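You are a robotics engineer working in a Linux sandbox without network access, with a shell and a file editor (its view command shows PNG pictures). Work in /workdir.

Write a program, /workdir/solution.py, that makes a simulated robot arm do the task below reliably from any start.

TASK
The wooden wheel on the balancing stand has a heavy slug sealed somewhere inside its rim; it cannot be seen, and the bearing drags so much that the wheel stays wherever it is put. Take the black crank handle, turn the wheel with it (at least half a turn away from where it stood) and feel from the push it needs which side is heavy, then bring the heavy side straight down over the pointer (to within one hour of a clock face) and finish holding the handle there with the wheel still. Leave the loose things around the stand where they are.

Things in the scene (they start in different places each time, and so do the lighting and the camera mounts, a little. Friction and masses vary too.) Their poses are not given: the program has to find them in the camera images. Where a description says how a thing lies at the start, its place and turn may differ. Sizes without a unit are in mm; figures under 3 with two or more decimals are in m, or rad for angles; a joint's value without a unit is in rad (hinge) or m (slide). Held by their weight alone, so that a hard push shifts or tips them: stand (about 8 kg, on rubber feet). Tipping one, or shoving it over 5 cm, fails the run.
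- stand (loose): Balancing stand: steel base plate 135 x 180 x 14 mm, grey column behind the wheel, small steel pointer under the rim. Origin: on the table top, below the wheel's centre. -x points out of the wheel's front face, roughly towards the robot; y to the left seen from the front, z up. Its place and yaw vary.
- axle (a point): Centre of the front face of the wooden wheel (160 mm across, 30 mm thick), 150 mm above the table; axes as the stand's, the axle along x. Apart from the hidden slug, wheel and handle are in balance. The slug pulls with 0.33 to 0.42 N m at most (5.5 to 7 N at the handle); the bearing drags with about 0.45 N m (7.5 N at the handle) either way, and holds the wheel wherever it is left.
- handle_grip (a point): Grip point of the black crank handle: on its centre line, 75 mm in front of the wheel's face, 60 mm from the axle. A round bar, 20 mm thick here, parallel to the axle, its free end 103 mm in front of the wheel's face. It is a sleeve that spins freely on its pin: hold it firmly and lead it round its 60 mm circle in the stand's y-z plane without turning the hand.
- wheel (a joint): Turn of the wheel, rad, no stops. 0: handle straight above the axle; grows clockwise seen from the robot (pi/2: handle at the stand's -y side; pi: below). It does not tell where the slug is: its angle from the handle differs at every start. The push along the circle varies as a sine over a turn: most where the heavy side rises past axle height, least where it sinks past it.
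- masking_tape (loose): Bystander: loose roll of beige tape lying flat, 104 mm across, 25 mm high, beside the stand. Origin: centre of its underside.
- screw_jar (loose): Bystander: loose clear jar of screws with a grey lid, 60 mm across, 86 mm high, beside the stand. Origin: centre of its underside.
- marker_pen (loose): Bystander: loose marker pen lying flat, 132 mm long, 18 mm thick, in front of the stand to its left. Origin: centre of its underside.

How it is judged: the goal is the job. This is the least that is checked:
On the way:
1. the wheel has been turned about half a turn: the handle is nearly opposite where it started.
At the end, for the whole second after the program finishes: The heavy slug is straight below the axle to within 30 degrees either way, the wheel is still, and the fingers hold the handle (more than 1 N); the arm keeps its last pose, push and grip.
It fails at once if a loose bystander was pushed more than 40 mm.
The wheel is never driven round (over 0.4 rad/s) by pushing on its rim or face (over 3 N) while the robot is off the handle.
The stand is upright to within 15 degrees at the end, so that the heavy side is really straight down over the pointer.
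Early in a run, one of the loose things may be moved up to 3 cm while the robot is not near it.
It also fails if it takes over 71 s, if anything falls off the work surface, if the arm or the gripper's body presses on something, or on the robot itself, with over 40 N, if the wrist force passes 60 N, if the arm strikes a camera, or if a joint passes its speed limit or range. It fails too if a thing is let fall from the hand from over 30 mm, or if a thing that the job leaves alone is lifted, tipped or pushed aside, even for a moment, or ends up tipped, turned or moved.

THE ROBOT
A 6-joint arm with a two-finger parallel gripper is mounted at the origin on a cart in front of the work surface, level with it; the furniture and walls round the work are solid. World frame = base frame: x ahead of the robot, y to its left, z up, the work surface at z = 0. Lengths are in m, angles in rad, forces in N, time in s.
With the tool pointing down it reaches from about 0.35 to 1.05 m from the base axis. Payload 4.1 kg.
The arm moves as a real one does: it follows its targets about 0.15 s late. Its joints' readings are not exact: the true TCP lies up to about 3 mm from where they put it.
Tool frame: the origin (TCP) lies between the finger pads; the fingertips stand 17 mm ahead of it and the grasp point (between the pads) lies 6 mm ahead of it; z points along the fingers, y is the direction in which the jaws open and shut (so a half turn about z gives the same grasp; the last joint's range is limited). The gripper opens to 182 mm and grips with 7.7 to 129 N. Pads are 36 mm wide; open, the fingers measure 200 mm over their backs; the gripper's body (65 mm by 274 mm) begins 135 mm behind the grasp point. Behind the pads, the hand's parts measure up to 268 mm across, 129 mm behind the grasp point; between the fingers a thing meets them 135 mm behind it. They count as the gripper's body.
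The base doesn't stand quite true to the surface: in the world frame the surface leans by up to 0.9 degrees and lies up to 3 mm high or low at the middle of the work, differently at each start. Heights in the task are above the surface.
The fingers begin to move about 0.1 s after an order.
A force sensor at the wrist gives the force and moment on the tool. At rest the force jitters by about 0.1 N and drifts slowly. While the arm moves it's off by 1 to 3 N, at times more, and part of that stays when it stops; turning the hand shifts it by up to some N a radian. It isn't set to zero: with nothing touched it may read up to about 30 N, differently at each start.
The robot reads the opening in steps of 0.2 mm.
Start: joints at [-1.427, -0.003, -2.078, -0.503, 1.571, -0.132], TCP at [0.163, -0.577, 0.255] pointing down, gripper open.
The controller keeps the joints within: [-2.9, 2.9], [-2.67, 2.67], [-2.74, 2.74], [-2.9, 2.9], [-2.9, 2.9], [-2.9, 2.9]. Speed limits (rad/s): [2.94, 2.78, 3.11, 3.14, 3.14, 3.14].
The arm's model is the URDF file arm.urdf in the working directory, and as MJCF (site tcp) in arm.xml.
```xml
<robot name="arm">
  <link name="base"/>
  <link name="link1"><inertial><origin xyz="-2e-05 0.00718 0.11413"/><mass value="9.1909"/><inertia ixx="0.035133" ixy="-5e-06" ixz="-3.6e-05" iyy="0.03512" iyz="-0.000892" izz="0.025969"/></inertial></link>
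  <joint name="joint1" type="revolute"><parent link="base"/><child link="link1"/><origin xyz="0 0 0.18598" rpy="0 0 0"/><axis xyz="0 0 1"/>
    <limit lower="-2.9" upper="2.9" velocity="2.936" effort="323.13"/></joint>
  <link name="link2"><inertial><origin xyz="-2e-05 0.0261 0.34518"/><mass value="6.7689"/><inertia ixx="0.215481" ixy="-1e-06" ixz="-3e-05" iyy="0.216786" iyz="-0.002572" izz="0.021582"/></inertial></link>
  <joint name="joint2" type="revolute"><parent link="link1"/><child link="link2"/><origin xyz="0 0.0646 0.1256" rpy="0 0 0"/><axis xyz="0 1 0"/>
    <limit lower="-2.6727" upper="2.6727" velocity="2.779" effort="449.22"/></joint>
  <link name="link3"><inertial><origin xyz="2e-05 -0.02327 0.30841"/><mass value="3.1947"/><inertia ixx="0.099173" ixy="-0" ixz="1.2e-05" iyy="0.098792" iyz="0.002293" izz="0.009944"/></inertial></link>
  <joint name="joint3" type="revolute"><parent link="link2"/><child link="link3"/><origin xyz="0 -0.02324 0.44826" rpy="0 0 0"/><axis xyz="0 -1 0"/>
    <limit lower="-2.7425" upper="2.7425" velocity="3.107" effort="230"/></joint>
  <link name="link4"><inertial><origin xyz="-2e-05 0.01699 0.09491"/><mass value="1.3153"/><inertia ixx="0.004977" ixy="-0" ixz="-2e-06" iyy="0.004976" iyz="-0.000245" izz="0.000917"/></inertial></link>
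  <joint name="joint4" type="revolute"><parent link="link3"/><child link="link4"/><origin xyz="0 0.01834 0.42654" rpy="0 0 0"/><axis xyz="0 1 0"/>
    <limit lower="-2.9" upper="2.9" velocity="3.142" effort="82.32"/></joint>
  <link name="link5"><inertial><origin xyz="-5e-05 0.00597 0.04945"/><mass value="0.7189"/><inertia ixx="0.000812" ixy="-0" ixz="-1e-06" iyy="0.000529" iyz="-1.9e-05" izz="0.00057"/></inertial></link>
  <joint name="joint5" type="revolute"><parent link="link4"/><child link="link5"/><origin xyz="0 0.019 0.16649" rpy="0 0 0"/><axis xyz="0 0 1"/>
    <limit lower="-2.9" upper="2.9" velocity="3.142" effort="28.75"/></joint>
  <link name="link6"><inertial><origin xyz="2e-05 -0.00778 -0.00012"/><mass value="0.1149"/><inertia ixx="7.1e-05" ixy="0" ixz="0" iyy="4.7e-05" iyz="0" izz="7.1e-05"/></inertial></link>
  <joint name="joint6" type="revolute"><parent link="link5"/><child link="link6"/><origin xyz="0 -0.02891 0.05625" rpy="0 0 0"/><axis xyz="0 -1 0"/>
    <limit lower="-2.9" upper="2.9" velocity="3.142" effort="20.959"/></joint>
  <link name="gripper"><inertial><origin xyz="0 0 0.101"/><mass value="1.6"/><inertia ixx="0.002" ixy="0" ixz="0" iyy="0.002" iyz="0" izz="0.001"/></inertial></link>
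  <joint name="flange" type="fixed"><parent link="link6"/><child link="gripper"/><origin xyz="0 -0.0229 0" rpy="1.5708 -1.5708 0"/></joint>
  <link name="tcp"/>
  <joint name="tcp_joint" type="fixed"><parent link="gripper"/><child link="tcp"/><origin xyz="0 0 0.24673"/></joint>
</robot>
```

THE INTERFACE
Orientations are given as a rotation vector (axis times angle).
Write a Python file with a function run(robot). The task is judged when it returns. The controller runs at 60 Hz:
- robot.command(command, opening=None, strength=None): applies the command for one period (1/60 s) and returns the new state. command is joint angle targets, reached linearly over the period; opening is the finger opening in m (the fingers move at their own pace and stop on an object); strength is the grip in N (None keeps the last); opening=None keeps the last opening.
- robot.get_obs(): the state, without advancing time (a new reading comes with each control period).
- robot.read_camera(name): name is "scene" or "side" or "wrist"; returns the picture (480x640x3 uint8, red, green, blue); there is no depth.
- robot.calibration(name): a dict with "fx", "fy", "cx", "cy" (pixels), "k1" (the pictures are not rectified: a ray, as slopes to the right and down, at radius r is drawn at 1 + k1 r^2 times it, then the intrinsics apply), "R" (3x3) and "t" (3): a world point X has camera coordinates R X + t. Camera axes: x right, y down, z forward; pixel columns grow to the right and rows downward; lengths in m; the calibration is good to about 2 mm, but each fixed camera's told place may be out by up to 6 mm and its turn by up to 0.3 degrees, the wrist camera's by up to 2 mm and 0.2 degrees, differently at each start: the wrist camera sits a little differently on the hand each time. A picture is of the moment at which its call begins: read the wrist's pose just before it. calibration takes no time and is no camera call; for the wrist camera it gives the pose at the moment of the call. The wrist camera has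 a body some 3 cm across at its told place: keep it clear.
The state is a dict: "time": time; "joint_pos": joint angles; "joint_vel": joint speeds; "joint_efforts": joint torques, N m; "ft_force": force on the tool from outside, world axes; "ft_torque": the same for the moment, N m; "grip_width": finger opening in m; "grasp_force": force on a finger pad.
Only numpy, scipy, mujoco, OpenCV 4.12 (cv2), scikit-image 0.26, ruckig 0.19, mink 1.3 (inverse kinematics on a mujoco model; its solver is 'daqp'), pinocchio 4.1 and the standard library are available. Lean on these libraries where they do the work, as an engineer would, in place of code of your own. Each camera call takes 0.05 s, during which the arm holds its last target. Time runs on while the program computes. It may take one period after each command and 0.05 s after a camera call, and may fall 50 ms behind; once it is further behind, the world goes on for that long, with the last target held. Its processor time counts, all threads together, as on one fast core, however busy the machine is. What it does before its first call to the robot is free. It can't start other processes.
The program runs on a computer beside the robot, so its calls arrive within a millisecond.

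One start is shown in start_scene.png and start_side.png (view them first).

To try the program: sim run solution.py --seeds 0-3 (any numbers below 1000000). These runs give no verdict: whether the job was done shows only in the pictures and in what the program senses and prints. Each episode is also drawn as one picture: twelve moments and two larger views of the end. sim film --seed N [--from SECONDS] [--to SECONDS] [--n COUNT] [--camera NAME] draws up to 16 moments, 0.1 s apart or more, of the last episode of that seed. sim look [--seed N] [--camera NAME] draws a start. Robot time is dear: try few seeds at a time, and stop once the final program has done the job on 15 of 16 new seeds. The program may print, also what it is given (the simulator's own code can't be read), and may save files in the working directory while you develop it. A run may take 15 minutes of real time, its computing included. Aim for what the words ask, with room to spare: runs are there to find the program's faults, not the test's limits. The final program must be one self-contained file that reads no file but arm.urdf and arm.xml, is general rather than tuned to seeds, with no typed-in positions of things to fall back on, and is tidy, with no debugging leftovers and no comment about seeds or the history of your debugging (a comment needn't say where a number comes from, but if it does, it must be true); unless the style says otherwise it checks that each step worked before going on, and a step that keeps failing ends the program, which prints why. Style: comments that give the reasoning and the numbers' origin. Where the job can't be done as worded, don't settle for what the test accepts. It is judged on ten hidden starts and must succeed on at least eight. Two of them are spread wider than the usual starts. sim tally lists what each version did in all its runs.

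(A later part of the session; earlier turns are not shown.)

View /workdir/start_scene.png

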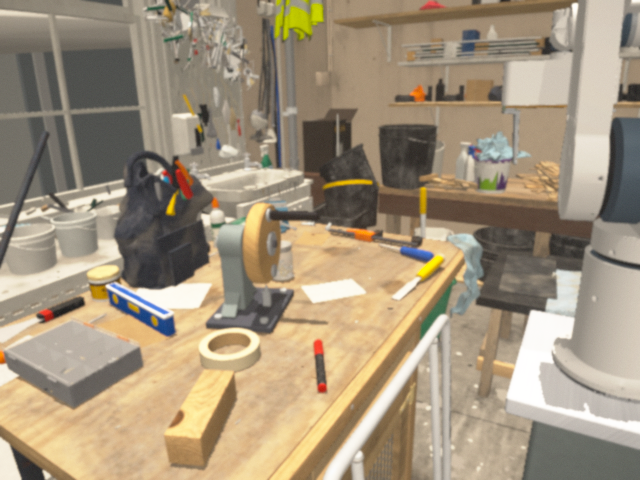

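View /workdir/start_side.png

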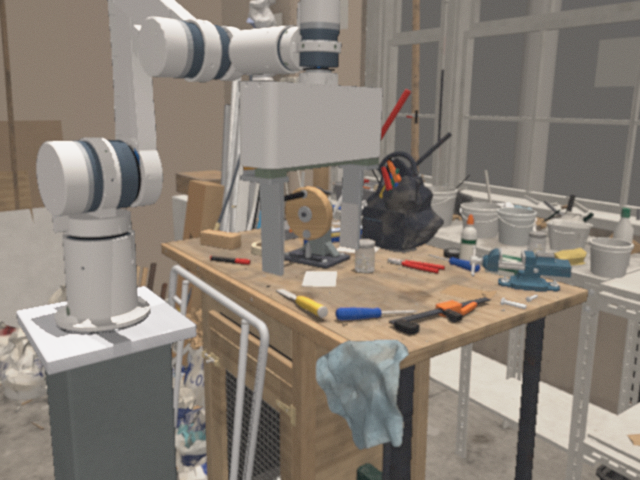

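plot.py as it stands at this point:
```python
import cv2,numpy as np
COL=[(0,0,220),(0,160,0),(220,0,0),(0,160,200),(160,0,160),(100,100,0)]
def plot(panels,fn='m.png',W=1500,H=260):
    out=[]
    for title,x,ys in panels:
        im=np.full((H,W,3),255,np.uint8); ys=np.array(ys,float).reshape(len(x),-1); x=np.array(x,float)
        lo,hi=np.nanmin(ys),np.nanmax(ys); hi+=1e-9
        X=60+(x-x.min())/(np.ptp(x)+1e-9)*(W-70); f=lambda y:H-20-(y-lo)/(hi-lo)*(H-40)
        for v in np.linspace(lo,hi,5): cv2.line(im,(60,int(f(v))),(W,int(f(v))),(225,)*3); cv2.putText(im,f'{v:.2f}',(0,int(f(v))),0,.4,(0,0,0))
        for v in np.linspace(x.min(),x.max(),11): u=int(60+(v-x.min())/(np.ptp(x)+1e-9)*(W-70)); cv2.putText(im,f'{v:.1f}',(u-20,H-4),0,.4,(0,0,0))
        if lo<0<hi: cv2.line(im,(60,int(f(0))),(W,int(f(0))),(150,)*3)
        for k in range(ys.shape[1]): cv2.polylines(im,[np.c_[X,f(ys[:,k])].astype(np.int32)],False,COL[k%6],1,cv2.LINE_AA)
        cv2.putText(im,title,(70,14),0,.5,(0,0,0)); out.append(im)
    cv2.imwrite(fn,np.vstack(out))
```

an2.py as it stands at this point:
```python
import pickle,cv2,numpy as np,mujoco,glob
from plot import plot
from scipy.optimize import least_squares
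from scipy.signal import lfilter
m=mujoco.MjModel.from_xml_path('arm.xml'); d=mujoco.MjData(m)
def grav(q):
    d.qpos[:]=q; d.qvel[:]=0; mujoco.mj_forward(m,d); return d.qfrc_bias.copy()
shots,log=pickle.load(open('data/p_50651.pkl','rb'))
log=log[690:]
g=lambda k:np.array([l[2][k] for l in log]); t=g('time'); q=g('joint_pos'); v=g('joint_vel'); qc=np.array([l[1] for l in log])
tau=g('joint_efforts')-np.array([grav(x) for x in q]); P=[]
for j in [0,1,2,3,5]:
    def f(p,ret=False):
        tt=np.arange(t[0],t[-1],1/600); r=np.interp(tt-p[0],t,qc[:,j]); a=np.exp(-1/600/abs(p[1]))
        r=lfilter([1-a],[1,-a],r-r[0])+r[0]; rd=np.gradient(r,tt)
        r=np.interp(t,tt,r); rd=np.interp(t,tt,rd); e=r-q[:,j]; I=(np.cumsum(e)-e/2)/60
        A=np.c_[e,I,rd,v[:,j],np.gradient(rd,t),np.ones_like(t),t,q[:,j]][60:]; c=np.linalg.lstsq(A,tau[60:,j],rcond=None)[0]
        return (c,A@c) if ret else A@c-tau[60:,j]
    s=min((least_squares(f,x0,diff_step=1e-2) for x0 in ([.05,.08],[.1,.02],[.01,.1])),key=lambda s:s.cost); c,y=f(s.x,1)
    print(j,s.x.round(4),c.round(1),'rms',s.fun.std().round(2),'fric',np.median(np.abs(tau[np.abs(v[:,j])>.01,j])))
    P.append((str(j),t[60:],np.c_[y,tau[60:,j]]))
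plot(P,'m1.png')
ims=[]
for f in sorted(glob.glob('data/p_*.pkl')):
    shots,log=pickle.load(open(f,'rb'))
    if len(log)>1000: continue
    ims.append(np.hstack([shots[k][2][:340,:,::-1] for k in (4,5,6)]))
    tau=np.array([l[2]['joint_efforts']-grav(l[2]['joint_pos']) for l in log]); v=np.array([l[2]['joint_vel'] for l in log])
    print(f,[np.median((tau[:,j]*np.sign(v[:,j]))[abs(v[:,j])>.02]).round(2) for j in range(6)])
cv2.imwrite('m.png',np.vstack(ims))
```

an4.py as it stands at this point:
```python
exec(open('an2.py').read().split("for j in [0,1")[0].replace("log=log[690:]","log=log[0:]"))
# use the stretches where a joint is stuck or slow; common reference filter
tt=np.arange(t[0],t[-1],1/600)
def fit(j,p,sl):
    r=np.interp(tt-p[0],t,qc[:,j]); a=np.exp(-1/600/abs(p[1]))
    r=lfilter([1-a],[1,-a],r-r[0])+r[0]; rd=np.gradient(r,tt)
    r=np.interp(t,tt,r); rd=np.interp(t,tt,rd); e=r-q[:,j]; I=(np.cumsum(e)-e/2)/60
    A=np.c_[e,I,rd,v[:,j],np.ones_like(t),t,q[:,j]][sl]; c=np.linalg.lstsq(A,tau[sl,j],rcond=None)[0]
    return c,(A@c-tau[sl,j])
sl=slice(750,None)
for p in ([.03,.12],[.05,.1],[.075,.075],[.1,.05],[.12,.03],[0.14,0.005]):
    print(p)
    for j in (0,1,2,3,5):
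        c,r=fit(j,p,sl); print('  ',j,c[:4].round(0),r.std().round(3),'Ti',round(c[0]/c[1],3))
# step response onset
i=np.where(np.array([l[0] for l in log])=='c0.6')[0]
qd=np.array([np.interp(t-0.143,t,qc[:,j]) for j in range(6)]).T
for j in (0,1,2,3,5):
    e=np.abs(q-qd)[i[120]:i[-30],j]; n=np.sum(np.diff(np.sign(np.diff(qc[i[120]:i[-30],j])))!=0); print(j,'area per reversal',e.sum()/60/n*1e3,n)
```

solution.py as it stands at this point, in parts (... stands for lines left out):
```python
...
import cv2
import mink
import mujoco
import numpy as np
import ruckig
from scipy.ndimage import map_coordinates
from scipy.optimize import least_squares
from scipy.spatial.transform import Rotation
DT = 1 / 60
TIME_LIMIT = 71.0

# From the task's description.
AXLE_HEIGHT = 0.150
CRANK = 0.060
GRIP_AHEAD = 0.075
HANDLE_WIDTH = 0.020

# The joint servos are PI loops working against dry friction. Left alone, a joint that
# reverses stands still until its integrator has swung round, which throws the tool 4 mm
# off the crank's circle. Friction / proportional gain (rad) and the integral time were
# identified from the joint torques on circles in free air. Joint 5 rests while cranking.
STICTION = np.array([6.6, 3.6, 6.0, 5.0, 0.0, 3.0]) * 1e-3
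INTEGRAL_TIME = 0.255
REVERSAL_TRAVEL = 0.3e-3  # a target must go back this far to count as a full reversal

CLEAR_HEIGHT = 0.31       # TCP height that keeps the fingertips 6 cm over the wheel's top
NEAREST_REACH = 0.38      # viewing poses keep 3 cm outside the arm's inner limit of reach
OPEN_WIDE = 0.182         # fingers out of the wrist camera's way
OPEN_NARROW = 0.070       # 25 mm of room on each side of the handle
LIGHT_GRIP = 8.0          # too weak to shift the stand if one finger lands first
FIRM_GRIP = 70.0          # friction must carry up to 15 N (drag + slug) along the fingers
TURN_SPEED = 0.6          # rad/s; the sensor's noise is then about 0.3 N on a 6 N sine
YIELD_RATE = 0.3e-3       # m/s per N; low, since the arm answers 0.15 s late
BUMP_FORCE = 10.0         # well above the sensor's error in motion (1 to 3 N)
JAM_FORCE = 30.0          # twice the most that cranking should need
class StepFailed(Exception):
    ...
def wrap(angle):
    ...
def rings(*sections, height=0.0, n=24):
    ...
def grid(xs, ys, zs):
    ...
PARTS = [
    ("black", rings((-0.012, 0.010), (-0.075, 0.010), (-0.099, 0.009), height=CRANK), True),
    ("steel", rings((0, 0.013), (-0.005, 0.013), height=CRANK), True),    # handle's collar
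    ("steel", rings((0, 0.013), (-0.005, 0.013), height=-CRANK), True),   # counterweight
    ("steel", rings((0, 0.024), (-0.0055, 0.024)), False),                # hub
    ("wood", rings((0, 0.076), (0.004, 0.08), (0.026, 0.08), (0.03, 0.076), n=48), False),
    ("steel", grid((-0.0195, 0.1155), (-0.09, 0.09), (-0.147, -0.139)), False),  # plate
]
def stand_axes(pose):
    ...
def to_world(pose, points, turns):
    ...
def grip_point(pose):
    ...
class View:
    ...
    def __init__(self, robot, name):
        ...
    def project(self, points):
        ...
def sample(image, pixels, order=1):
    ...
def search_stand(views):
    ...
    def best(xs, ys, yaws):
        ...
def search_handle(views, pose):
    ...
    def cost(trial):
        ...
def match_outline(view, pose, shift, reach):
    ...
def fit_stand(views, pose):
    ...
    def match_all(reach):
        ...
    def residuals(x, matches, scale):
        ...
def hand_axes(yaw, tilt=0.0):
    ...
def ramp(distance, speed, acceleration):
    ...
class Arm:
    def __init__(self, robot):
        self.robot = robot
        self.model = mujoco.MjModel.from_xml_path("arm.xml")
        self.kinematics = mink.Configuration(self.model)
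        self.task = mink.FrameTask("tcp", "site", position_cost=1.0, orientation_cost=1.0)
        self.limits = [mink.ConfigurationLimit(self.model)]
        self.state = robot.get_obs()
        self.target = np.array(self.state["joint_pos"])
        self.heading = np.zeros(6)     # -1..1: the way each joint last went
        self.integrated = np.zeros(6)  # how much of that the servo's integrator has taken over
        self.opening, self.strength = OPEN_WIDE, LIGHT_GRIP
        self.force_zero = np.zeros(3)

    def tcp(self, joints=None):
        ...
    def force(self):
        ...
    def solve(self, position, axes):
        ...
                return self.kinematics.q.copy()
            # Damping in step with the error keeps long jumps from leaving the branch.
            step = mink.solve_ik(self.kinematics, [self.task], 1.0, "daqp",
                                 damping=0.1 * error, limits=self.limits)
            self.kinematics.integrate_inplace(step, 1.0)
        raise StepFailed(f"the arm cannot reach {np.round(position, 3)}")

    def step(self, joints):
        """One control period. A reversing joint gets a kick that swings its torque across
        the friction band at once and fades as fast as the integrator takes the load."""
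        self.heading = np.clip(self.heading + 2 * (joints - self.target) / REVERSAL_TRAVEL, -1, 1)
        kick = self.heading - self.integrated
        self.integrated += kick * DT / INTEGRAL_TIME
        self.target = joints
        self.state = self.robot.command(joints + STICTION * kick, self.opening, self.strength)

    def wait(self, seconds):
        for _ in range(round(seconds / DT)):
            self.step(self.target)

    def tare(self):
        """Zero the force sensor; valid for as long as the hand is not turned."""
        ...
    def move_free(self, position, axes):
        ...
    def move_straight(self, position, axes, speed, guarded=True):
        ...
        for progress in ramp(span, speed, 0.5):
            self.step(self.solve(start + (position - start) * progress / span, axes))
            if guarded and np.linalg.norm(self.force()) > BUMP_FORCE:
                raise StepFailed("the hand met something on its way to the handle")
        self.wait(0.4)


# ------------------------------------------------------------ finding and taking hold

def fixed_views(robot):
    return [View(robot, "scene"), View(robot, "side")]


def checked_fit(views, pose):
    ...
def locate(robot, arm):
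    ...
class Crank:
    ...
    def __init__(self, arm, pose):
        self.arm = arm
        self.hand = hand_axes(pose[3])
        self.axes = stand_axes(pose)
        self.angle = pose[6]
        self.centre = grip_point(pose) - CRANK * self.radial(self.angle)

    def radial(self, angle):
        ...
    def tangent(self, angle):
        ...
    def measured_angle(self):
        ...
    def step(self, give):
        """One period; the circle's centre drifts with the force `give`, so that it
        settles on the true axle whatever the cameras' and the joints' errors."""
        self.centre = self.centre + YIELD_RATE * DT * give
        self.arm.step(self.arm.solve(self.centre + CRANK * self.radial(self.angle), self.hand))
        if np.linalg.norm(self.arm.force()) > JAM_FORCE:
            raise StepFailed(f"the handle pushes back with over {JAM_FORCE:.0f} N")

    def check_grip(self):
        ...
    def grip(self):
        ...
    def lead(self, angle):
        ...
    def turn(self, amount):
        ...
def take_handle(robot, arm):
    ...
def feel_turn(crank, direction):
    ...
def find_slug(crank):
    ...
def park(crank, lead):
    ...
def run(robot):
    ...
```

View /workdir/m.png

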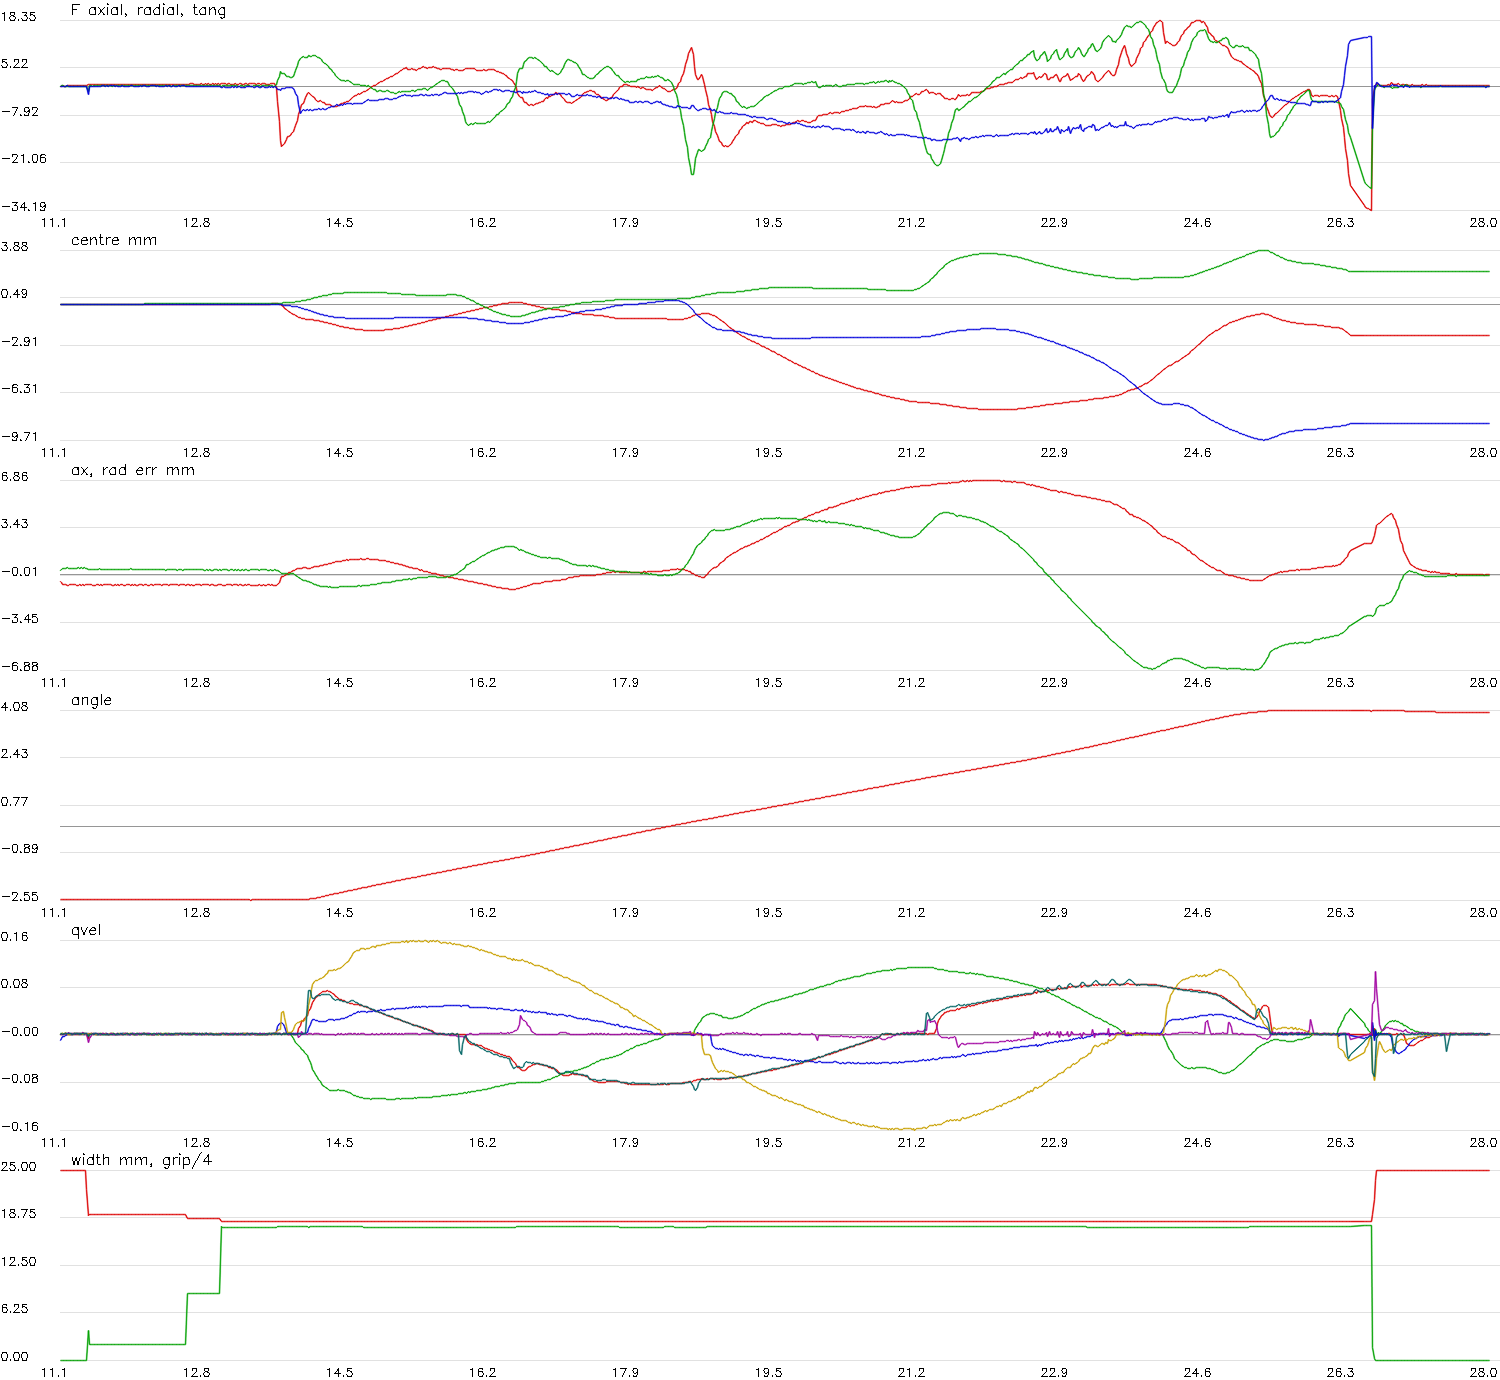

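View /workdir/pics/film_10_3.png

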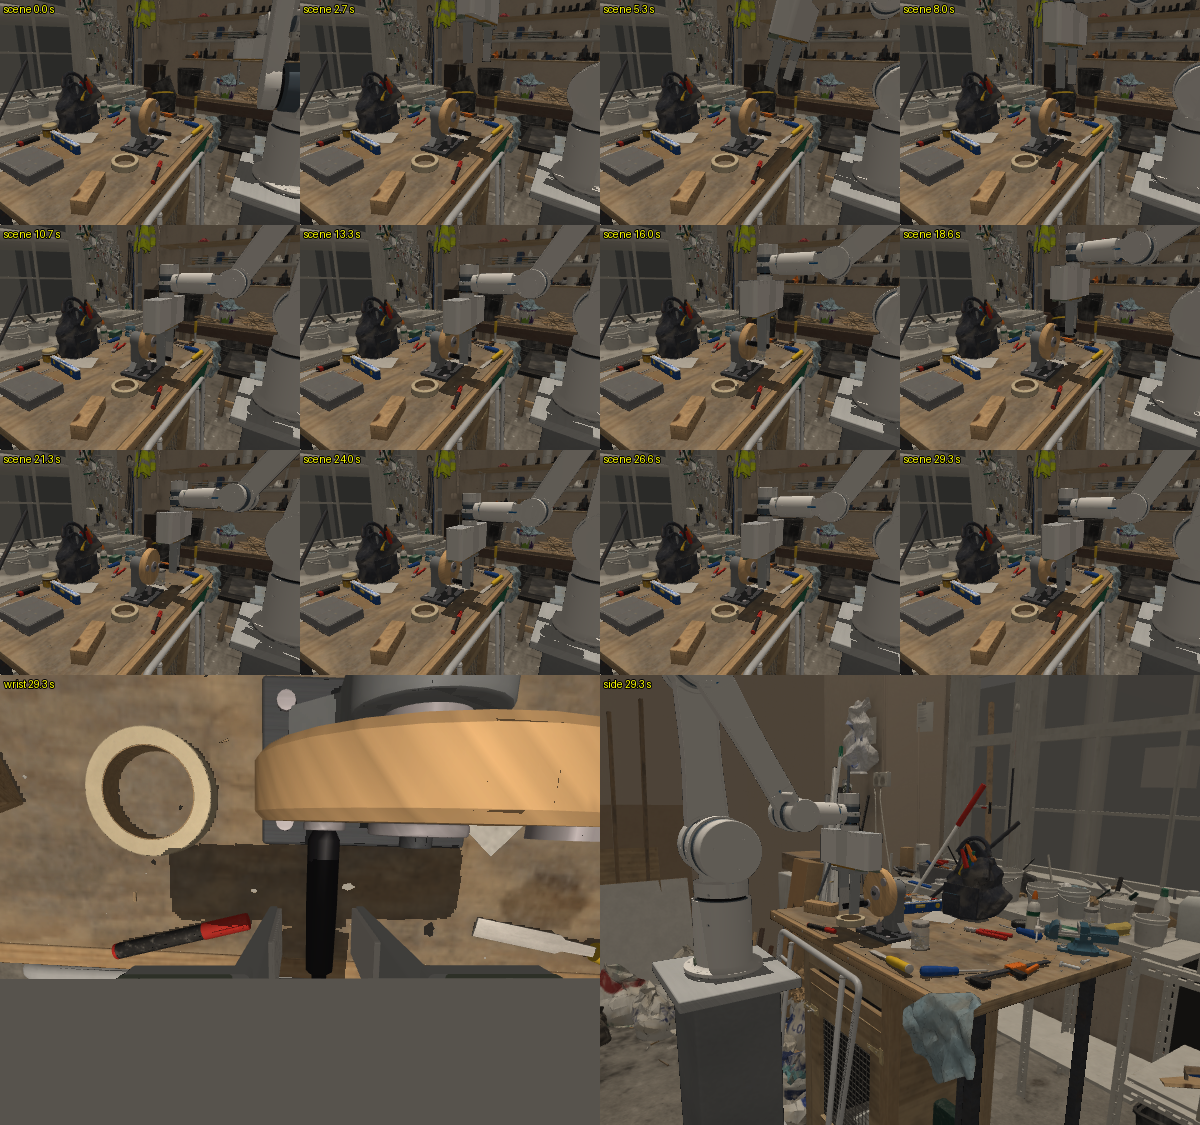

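```bash
cd /workdir; cat > an6.py <<'E'
exec(open('an5.py').read().split("plot([(")[0])
def grav(q):
    d.qpos[:]=q; d.qvel[:]=0; mujoco.mj_forward(m,d); return d.qfrc_bias.copy()
q=g('joint_pos'); Pc=(np.array([fk(x) for x in qc])-C)@A
plot([('F',t,F),('cmd ax, rad',t,1e3*np.c_[Pc[:,0],np.hypot(Pc[:,1],Pc[:,2])-.06]),('q-qd',t,1e3*(q-qd)),('eff-grav',t,g('joint_efforts')-np.array([grav(x) for x in q])),('M',t,g('ft_torque')-g('ft_torque')[0])],H=280)
E
python an6.py 69352
```

View /workdir/m.png

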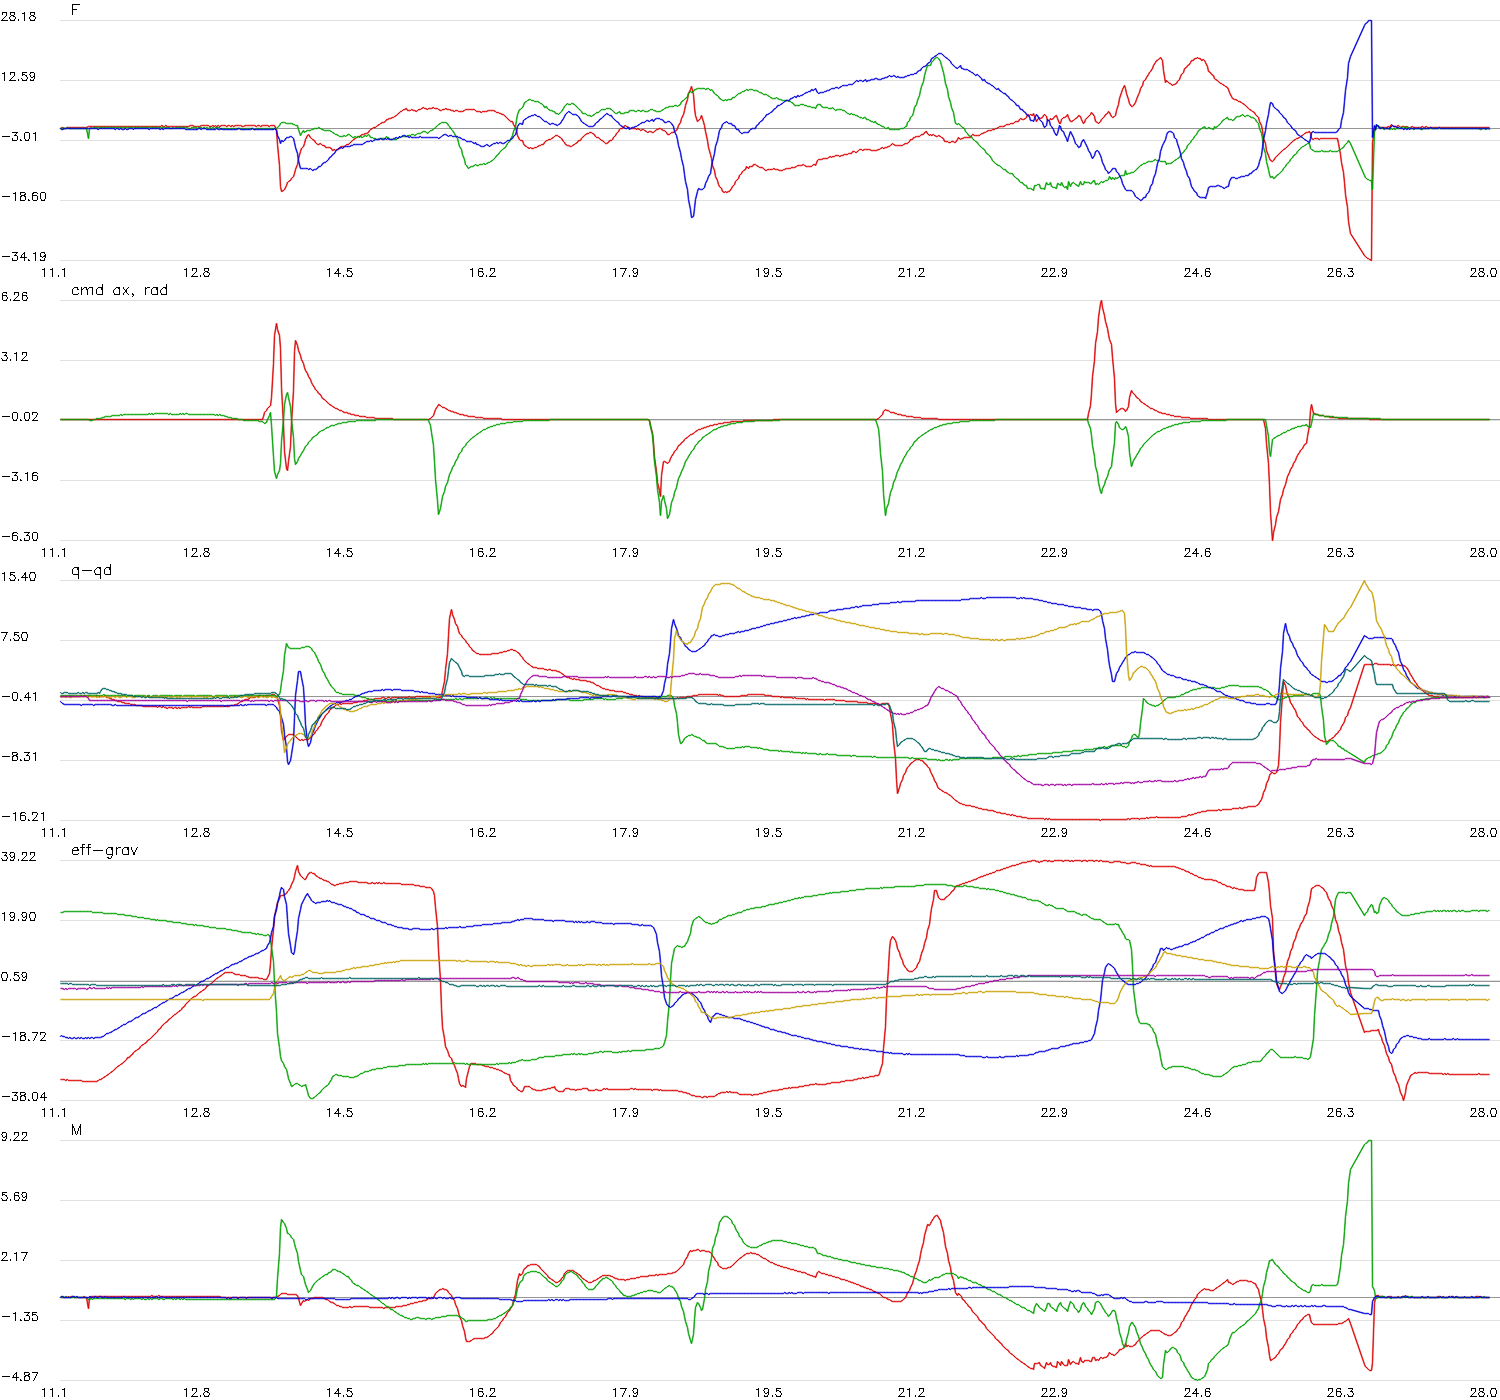

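```bash
cd /workdir; cat > an7.py <<'E'
exec(open('an6.py').read().split("plot([('F',t,F)")[0])
from scipy.signal import lfilter
tau=g('joint_efforts')-np.array([grav(x) for x in q]); v=g('joint_vel')
tt=np.arange(t[0],t[-1],1/600)
KP=np.array([4712,6568,3353,1195,420,407.]);KD=np.array([390,480,183,33,8,5.5]); I=[];E=[]
for j in range(6):
    r=np.interp(tt-.05,t,qc[:,j]); a=np.exp(-1/600/.1); r=lfilter([1-a],[1,-a],r-r[0])+r[0]; rd=np.gradient(r,tt)
    e=np.interp(t,tt,r)-q[:,j]; E.append(e); I.append(tau[:,j]-KP[j]*e-KD[j]*(np.interp(t,tt,rd)-v[:,j]))
I=np.array(I).T;E=np.array(E).T
plot([('|F|',t,np.c_[np.linalg.norm(F,axis=1),np.linalg.norm(g('ft_torque')-g('ft_torque')[0],axis=1)]),('I/Kp mrad 123',t,1e3*(I/KP)[:,:3]),('e 123',t,1e3*E[:,:3]),('I/Kp 456',t,1e3*(I/KP)[:,3:]),('e 456',t,1e3*E[:,3:])],H=280)
E
python an7.py 69352
```

View /workdir/m.png

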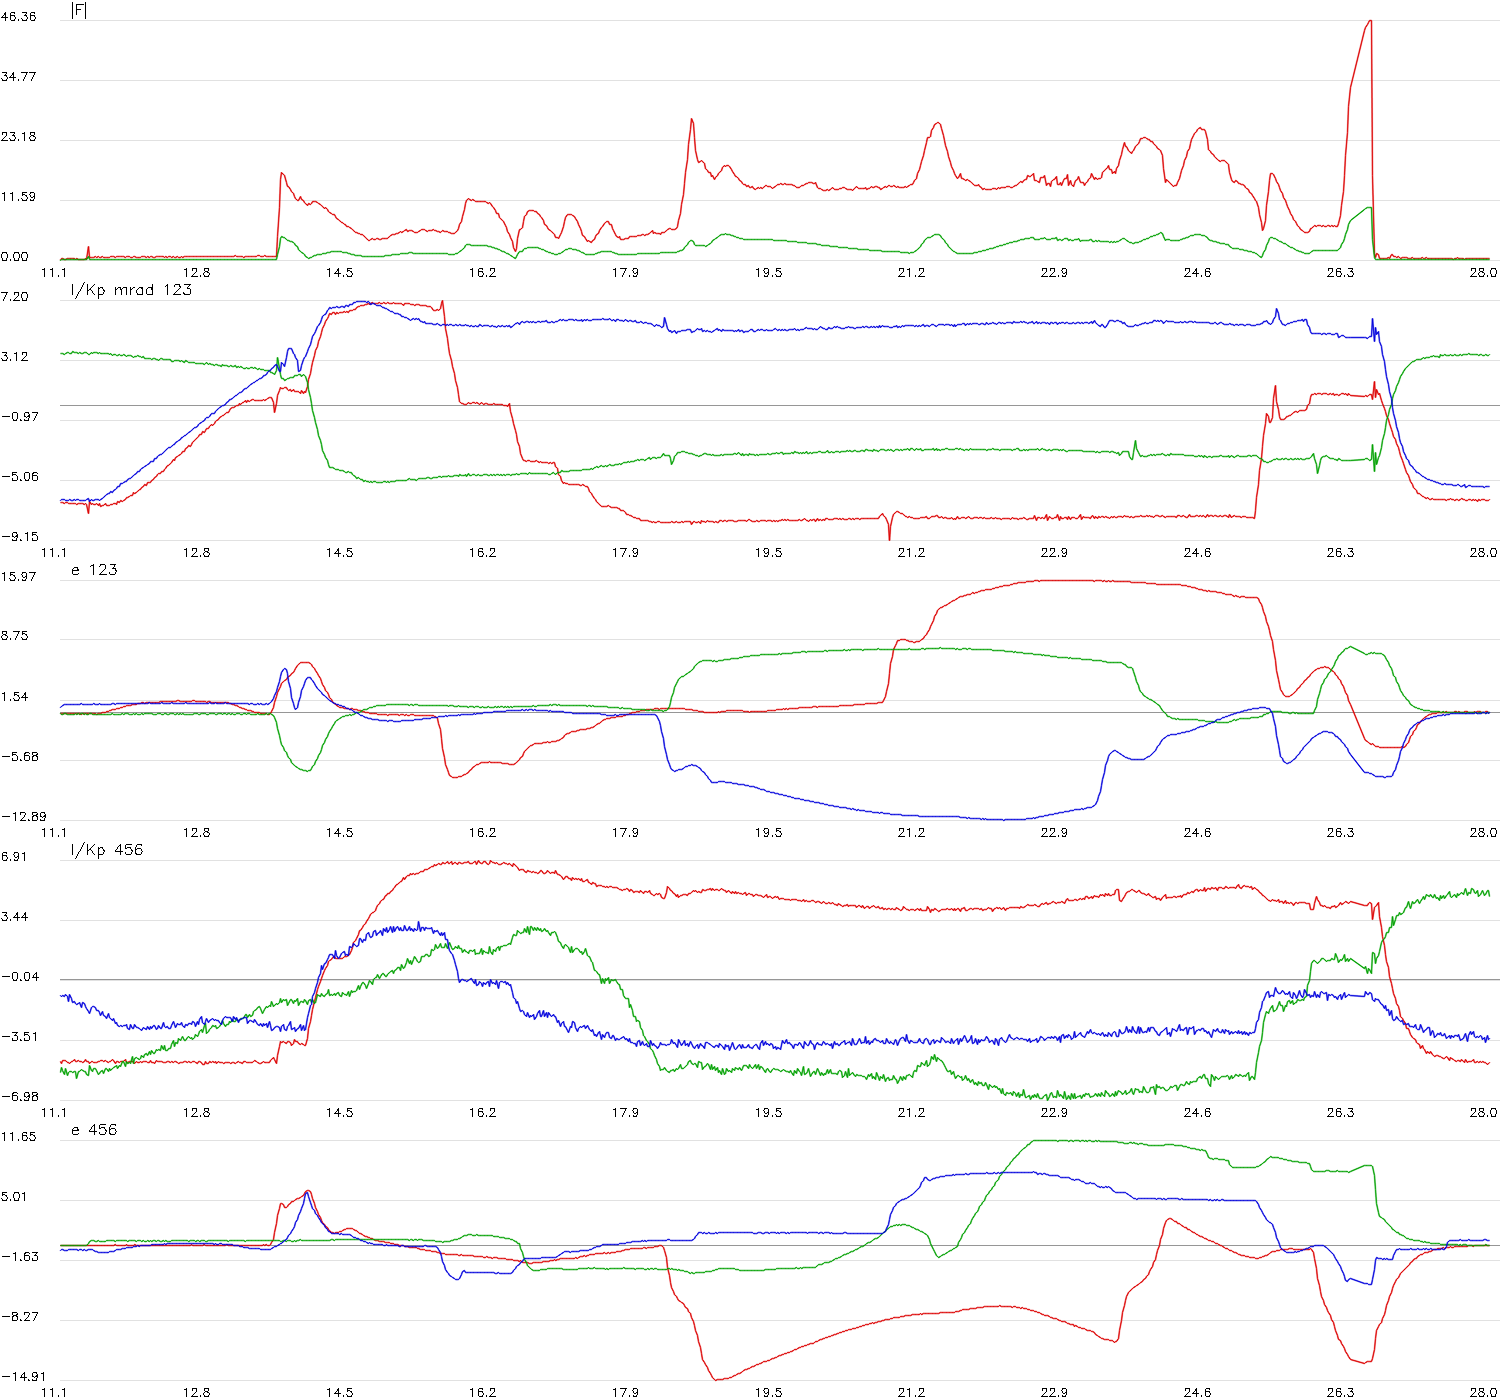

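```bash
cd /workdir; cat > an8.py <<'E'
exec(open('an2.py').read().split("for j in [0,1")[0].replace("log=log[690:]","log=log[0:]"))
acc=np.gradient(v,t,axis=0); tn=[]
for k in range(len(t)):
    d.qpos[:]=q[k]; d.qvel[:]=v[k]; d.qacc[:]=acc[k]; mujoco.mj_inverse(m,d); tn.append(g('joint_efforts')[k]-d.qfrc_inverse if 0 else log[k][2]['joint_efforts']-d.qfrc_inverse)
tn=np.array(tn)
for j in range(6):
    s=(abs(v[:,j])>.008)&(abs(v[:,j])<.3)&(abs(acc[:,j])<.3); A=np.c_[np.sign(v[s,j]),v[s,j],np.ones(s.sum())]; c=np.linalg.lstsq(A,tn[s,j],rcond=None)[0]; print(j,c.round(2),(A@c-tn[s,j]).std().round(2))
E
python an8.py
cat > an9.py <<'E'
exec(open('an7.py').read().split("plot([('|F|'")[0])
s=(t>18.6)&(t<25.2)
for j in range(6):
    A_=np.c_[E[s,j],np.gradient(E[:,j],t)[s],np.ones(s.sum())]; c=np.linalg.lstsq(A_,tau[s,j],rcond=None)[0]; print(j,c.round(1),(A_@c-tau[s,j]).std().round(2))
# when does each integrator run?
J=np.zeros((3,6));Jr=np.zeros((3,6));X=[]
Fw=g('ft_force')-z
for k in range(len(t)):
    d.qpos[:]=q[k]; mujoco.mj_forward(m,d); mujoco.mj_jacSite(m,d,J,Jr,0); X.append(J.T@Fw[k])
X=np.array(X); from scipy.ndimage import gaussian_filter1d as gf
rate=np.gradient(gf(I/KP,2,axis=0),t,axis=0)*.255
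plot([(f'j{j+1}: e, rate*Ti (mrad), ext torque',t,np.c_[E[:,j]*1e3,np.clip(rate[:,j]*1e3,-15,15),X[:,j]]) for j in range(4)],H=330)
E
python an9.py 69352
```

View /workdir/m.png

```text
0 [29.89 34.96 -0.09] 0.2
1 [22.93 26.88  0.6 ] 0.35
2 [18.91 16.48  0.13] 0.21
3 [ 5.77  2.14 -0.05] 0.06
4 [ 2.11  1.23 -0.01] 0.05
5 [1.19 0.45 0.  ] 0.05
0 [4771.9  373.   -36.7] 0.59
1 [6857.6  402.4  -22.5] 0.83
2 [3375.   211.8   18.5] 0.68
3 [1217.9   26.7    5.7] 0.5
4 [381.4  -3.5  -2.3] 0.12
5 [ 4.311e+02  1.000e-01 -1.500e+00] 0.12
```

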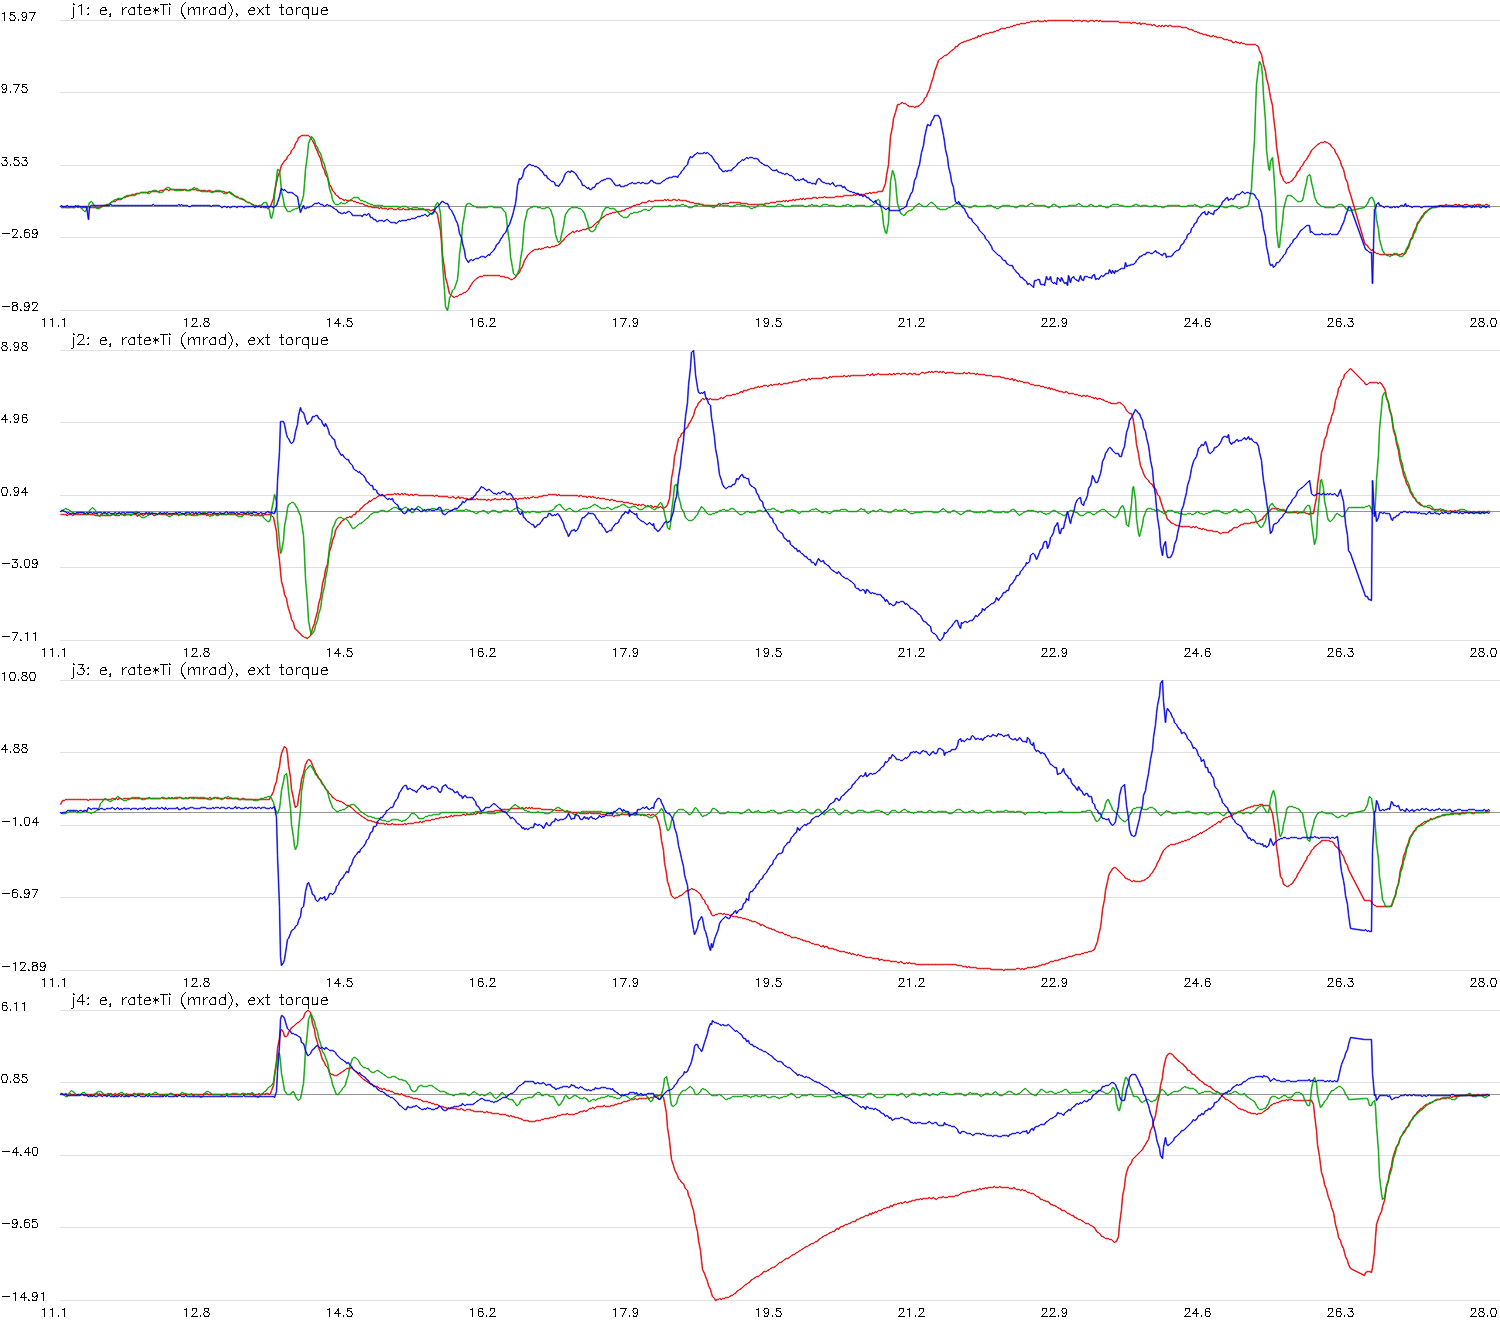

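```bash
cd /workdir; python - <<'E'
s=open('solution.py').read()
a=s.index("# The joint servos are PI"); b=s.index("CLEAR_HEIGHT =")
s=s[:a]+'''# The joint servos, identified from logged joint torques (in free air and on the crank):
# gravity compensation plus a PID loop on the target, delayed and then low-passed.
SERVO_DELAY = 3           # control periods
SERVO_LAG = 0.1
SERVO_P = np.array([4750, 6700, 3360, 1200, 380, 420.0])
SERVO_D = np.array([385, 460, 185, 32, 5, 5.0])
JOINT_FRICTION = np.array([29.9, 22.9, 18.9, 5.8, 2.1, 1.2])
REVERSAL_TRAVEL = 0.3e-3  # a target must go back this far to count as a full reversal

'''+s[b:]
s=s.replace('''        self.heading = np.zeros(6)     # -1..1: the way each joint last went
        self.integrated = np.zeros(6)  # how much of that the servo's integrator has taken over
''','')
a=s.index("    def step(self, joints):"); b=s.index("    def wait(self")
s=s[:a]+'''    def step(self, joints, offset=0.0):
        self.target = joints
        self.state = self.robot.command(joints + offset, self.opening, self.strength)

    def servo_torque(self):
        """The joint torques less what holds up the arm's own weight."""
        data = self.kinematics.data
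        self.kinematics.update(self.state["joint_pos"])
        weight = np.zeros(6)
        mujoco.mj_comVel(self.model, data)
        mujoco.mj_rne(self.model, data, 0, weight)
        return self.state["joint_efforts"] - weight

'''+s[b:]
a=s.index("# ------------------------------------------------------------ finding")
s=s[:a]+'''class FrictionDrive:
    """Joint control for use in contact, with the joints' dry friction fed forward.

    A joint that reverses stands still until its servo's integrator has swung across the
    friction band, which throws the tool 4 mm off the crank's circle; under load the
    integrator may freeze, and the error then stays. So the integrator's share is read off
    the joint torques and replaced, through an offset on the target, with the friction
    torque for the way the joint is to go. What is left acts as a plain spring.
    """

    def __init__(self, arm):
        self.arm = arm
        self.sent = [arm.target] * (SERVO_DELAY + 2)
        self.reference = arm.target  # the target as the servo sees it, after delay and lag
        self.heading = np.clip(arm.servo_torque() / JOINT_FRICTION, -1, 1)
        self.integral = self.observe_integral()

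    def observe_integral(self):
        state = self.arm.state
        rate = (self.sent[1] - self.reference) / SERVO_LAG
        return (self.arm.servo_torque() - SERVO_P * (self.reference - state["joint_pos"])
                - SERVO_D * (rate - state["joint_vel"]))

    def step(self, joints):
        self.heading = np.clip(self.heading + 2 * (joints - self.arm.target) / REVERSAL_TRAVEL, -1, 1)
        # The integral is smoothed and then extrapolated to when this command will act.
        trend = (self.observe_integral() - self.integral) / SMOOTH
        self.integral = self.integral + trend * DT
        offset = (SHARE * JOINT_FRICTION * self.heading - self.integral - LEAD * trend) / SERVO_P
        self.arm.step(joints, offset)
        self.sent = self.sent[1:] + [joints + offset]
        arriving = (self.sent[0] + self.sent[1]) / 2
        self.reference = self.reference + (1 - np.exp(-DT / SERVO_LAG)) * (arriving - self.reference)

SMOOTH=0.05; SHARE=0.95; LEAD=0.1

'''+s[a:]
s=s.replace("        self.hand = hand_axes(pose[3])\n        self.axes","        self.drive = FrictionDrive(arm)\n        self.hand = hand_axes(pose[3])\n        self.axes")
s=s.replace("self.arm.step(self.arm.solve(self.centre","self.drive.step(self.arm.solve(self.centre")
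open('solution.py','w').write(s)
E
cat > sur.py <<'E'
import numpy as np, mujoco, solution as S, io, contextlib
from plot import plot
class Sur:
    def __init__(s,pose,phi,rule,K=25e3,err=(0,0,0),seed=0):
        s.m=m=mujoco.MjModel.from_xml_path('arm.xml'); m.opt.timestep=1/600; m.opt.integrator=3
        m.dof_frictionloss[:]=[29.9,22.9,18.9,5.77,2.11,1.19]; m.dof_damping[:]=[35,27,16.5,2.1,1.2,.45]
        m.dof_solimp[:,:2]=.999; m.dof_solref[:,0]=.004
        s.d=d=mujoco.MjData(m); s.rng=np.random.default_rng(seed)
        d.qpos[:]=[0,-.3,-2.3,-.4,1.57,0]; s.F=np.zeros(3); s.tau=np.zeros(6); s.t=0
        d.qpos[:]=S.Arm(s).solve(S.grip_point(pose),S.hand_axes(pose[3])); mujoco.mj_forward(m,d)
        s.KP=np.array([4712,6568,3353,1195,390,407.]);s.KD=np.array([390,480,183,33,6,5.5])
        s.I=m.dof_frictionloss*s.rng.choice([-1,1],6)*.95; s.r=d.qpos.copy(); s.buf=[s.r.copy()]*30; s.last=s.r.copy()
        p=pose.copy(); p[6]+=err[0]; p[3]+=err[1]; s.A=S.stand_axes(p); s.th=p[6]
        s.c=d.site_xpos[0]-.06*s.rad(s.th); s.phi=phi; s.rule=rule; s.K=K; s.w=0; s.log=[]; s.tau=s.I+d.qfrc_bias; s.p0=d.site_xpos[0].copy()
    def rad(s,a): return s.A@[0,-np.sin(a),np.cos(a)]
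    def get_obs(s):
        n=s.rng.normal
        return dict(time=s.t,joint_pos=s.d.qpos+n(0,2e-5,6),joint_vel=s.d.qvel+n(0,5e-4,6),joint_efforts=s.tau+n(0,.04,6),ft_force=s.F+n(0,.2,3),grip_width=.0185,grasp_force=70)
    def command(s,q,o=None,st=None):
        m,d=s.m,s.d; h=1/600; J=np.zeros((3,6))
        for k in range(10):
            s.buf.append(s.last+(q-s.last)*(k+1)/10); c=s.buf.pop(0); rd=(c-s.r)/.1; s.r=s.r+rd*h
            mujoco.mj_step1(m,d); mujoco.mj_jacSite(m,d,J,None,0)
            r=s.rad(s.th); tg=s.rad(s.th+np.pi/2); x=s.c+.06*r-d.site_xpos[0]
            drive=-s.K*x@tg+6.2*np.sin(s.th+s.phi)
            if abs(drive)>7.5: dl=(drive-7.5*np.sign(drive))/s.K*.5; s.th+=dl/.06; x=x+dl*tg
            v=J@d.qvel; s.F=s.K*x-60*(v-tg*(v@tg)); ext=J.T@s.F; e=s.r-d.qpos
            on={'never':1,'always':0,'force':np.linalg.norm(s.F)<6,'joint':np.abs(ext)<[2,2,2,1,.5,.3]}[s.rule]
            s.I=s.I+on*s.KP*e/.255*h
            s.tau=d.qfrc_bias+s.I+s.KP*e+s.KD*(rd-d.qvel); d.qfrc_applied[:]=s.tau+ext; mujoco.mj_step2(m,d)
        s.last=np.array(q); s.t+=1/60; s.log.append((s.t,s.F@s.A[:,0],s.F@r,s.F@tg)); return s.get_obs()
def trial(rule,k=0,full=False):
    rng=np.random.default_rng(k); pose=np.array([rng.uniform(.48,.66),rng.uniform(-.1,.1),.15,rng.uniform(-.3,.3),0,0,rng.uniform(-3,3)]); phi=rng.uniform(-3,3)
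    r=Sur(pose,phi,rule,err=(rng.normal(0,.02),rng.normal(0,.008)),seed=k); a=S.Arm(r); a.wait(.3); c=S.Crank(a,pose)
    if full: c.grip(); S.park(c,S.find_slug(c)); print('true miss',np.degrees(S.wrap(r.th+phi-np.pi)))
    else: c.turn(6.6); c.turn(-2)
    return np.array(r.log)
if __name__=='__main__':
    S.JAM_FORCE=100; P=[]
    for rule in ('never','always','force','joint'):
        L=trial(rule); P.append((rule,L[:,0],L[:,1:]))
    plot(P)
E
time OMP_NUM_THREADS=1 python sur.py
```

View /workdir/m.png

```text

real	0m3.523s
user	0m2.875s
sys	0m0.121s
```

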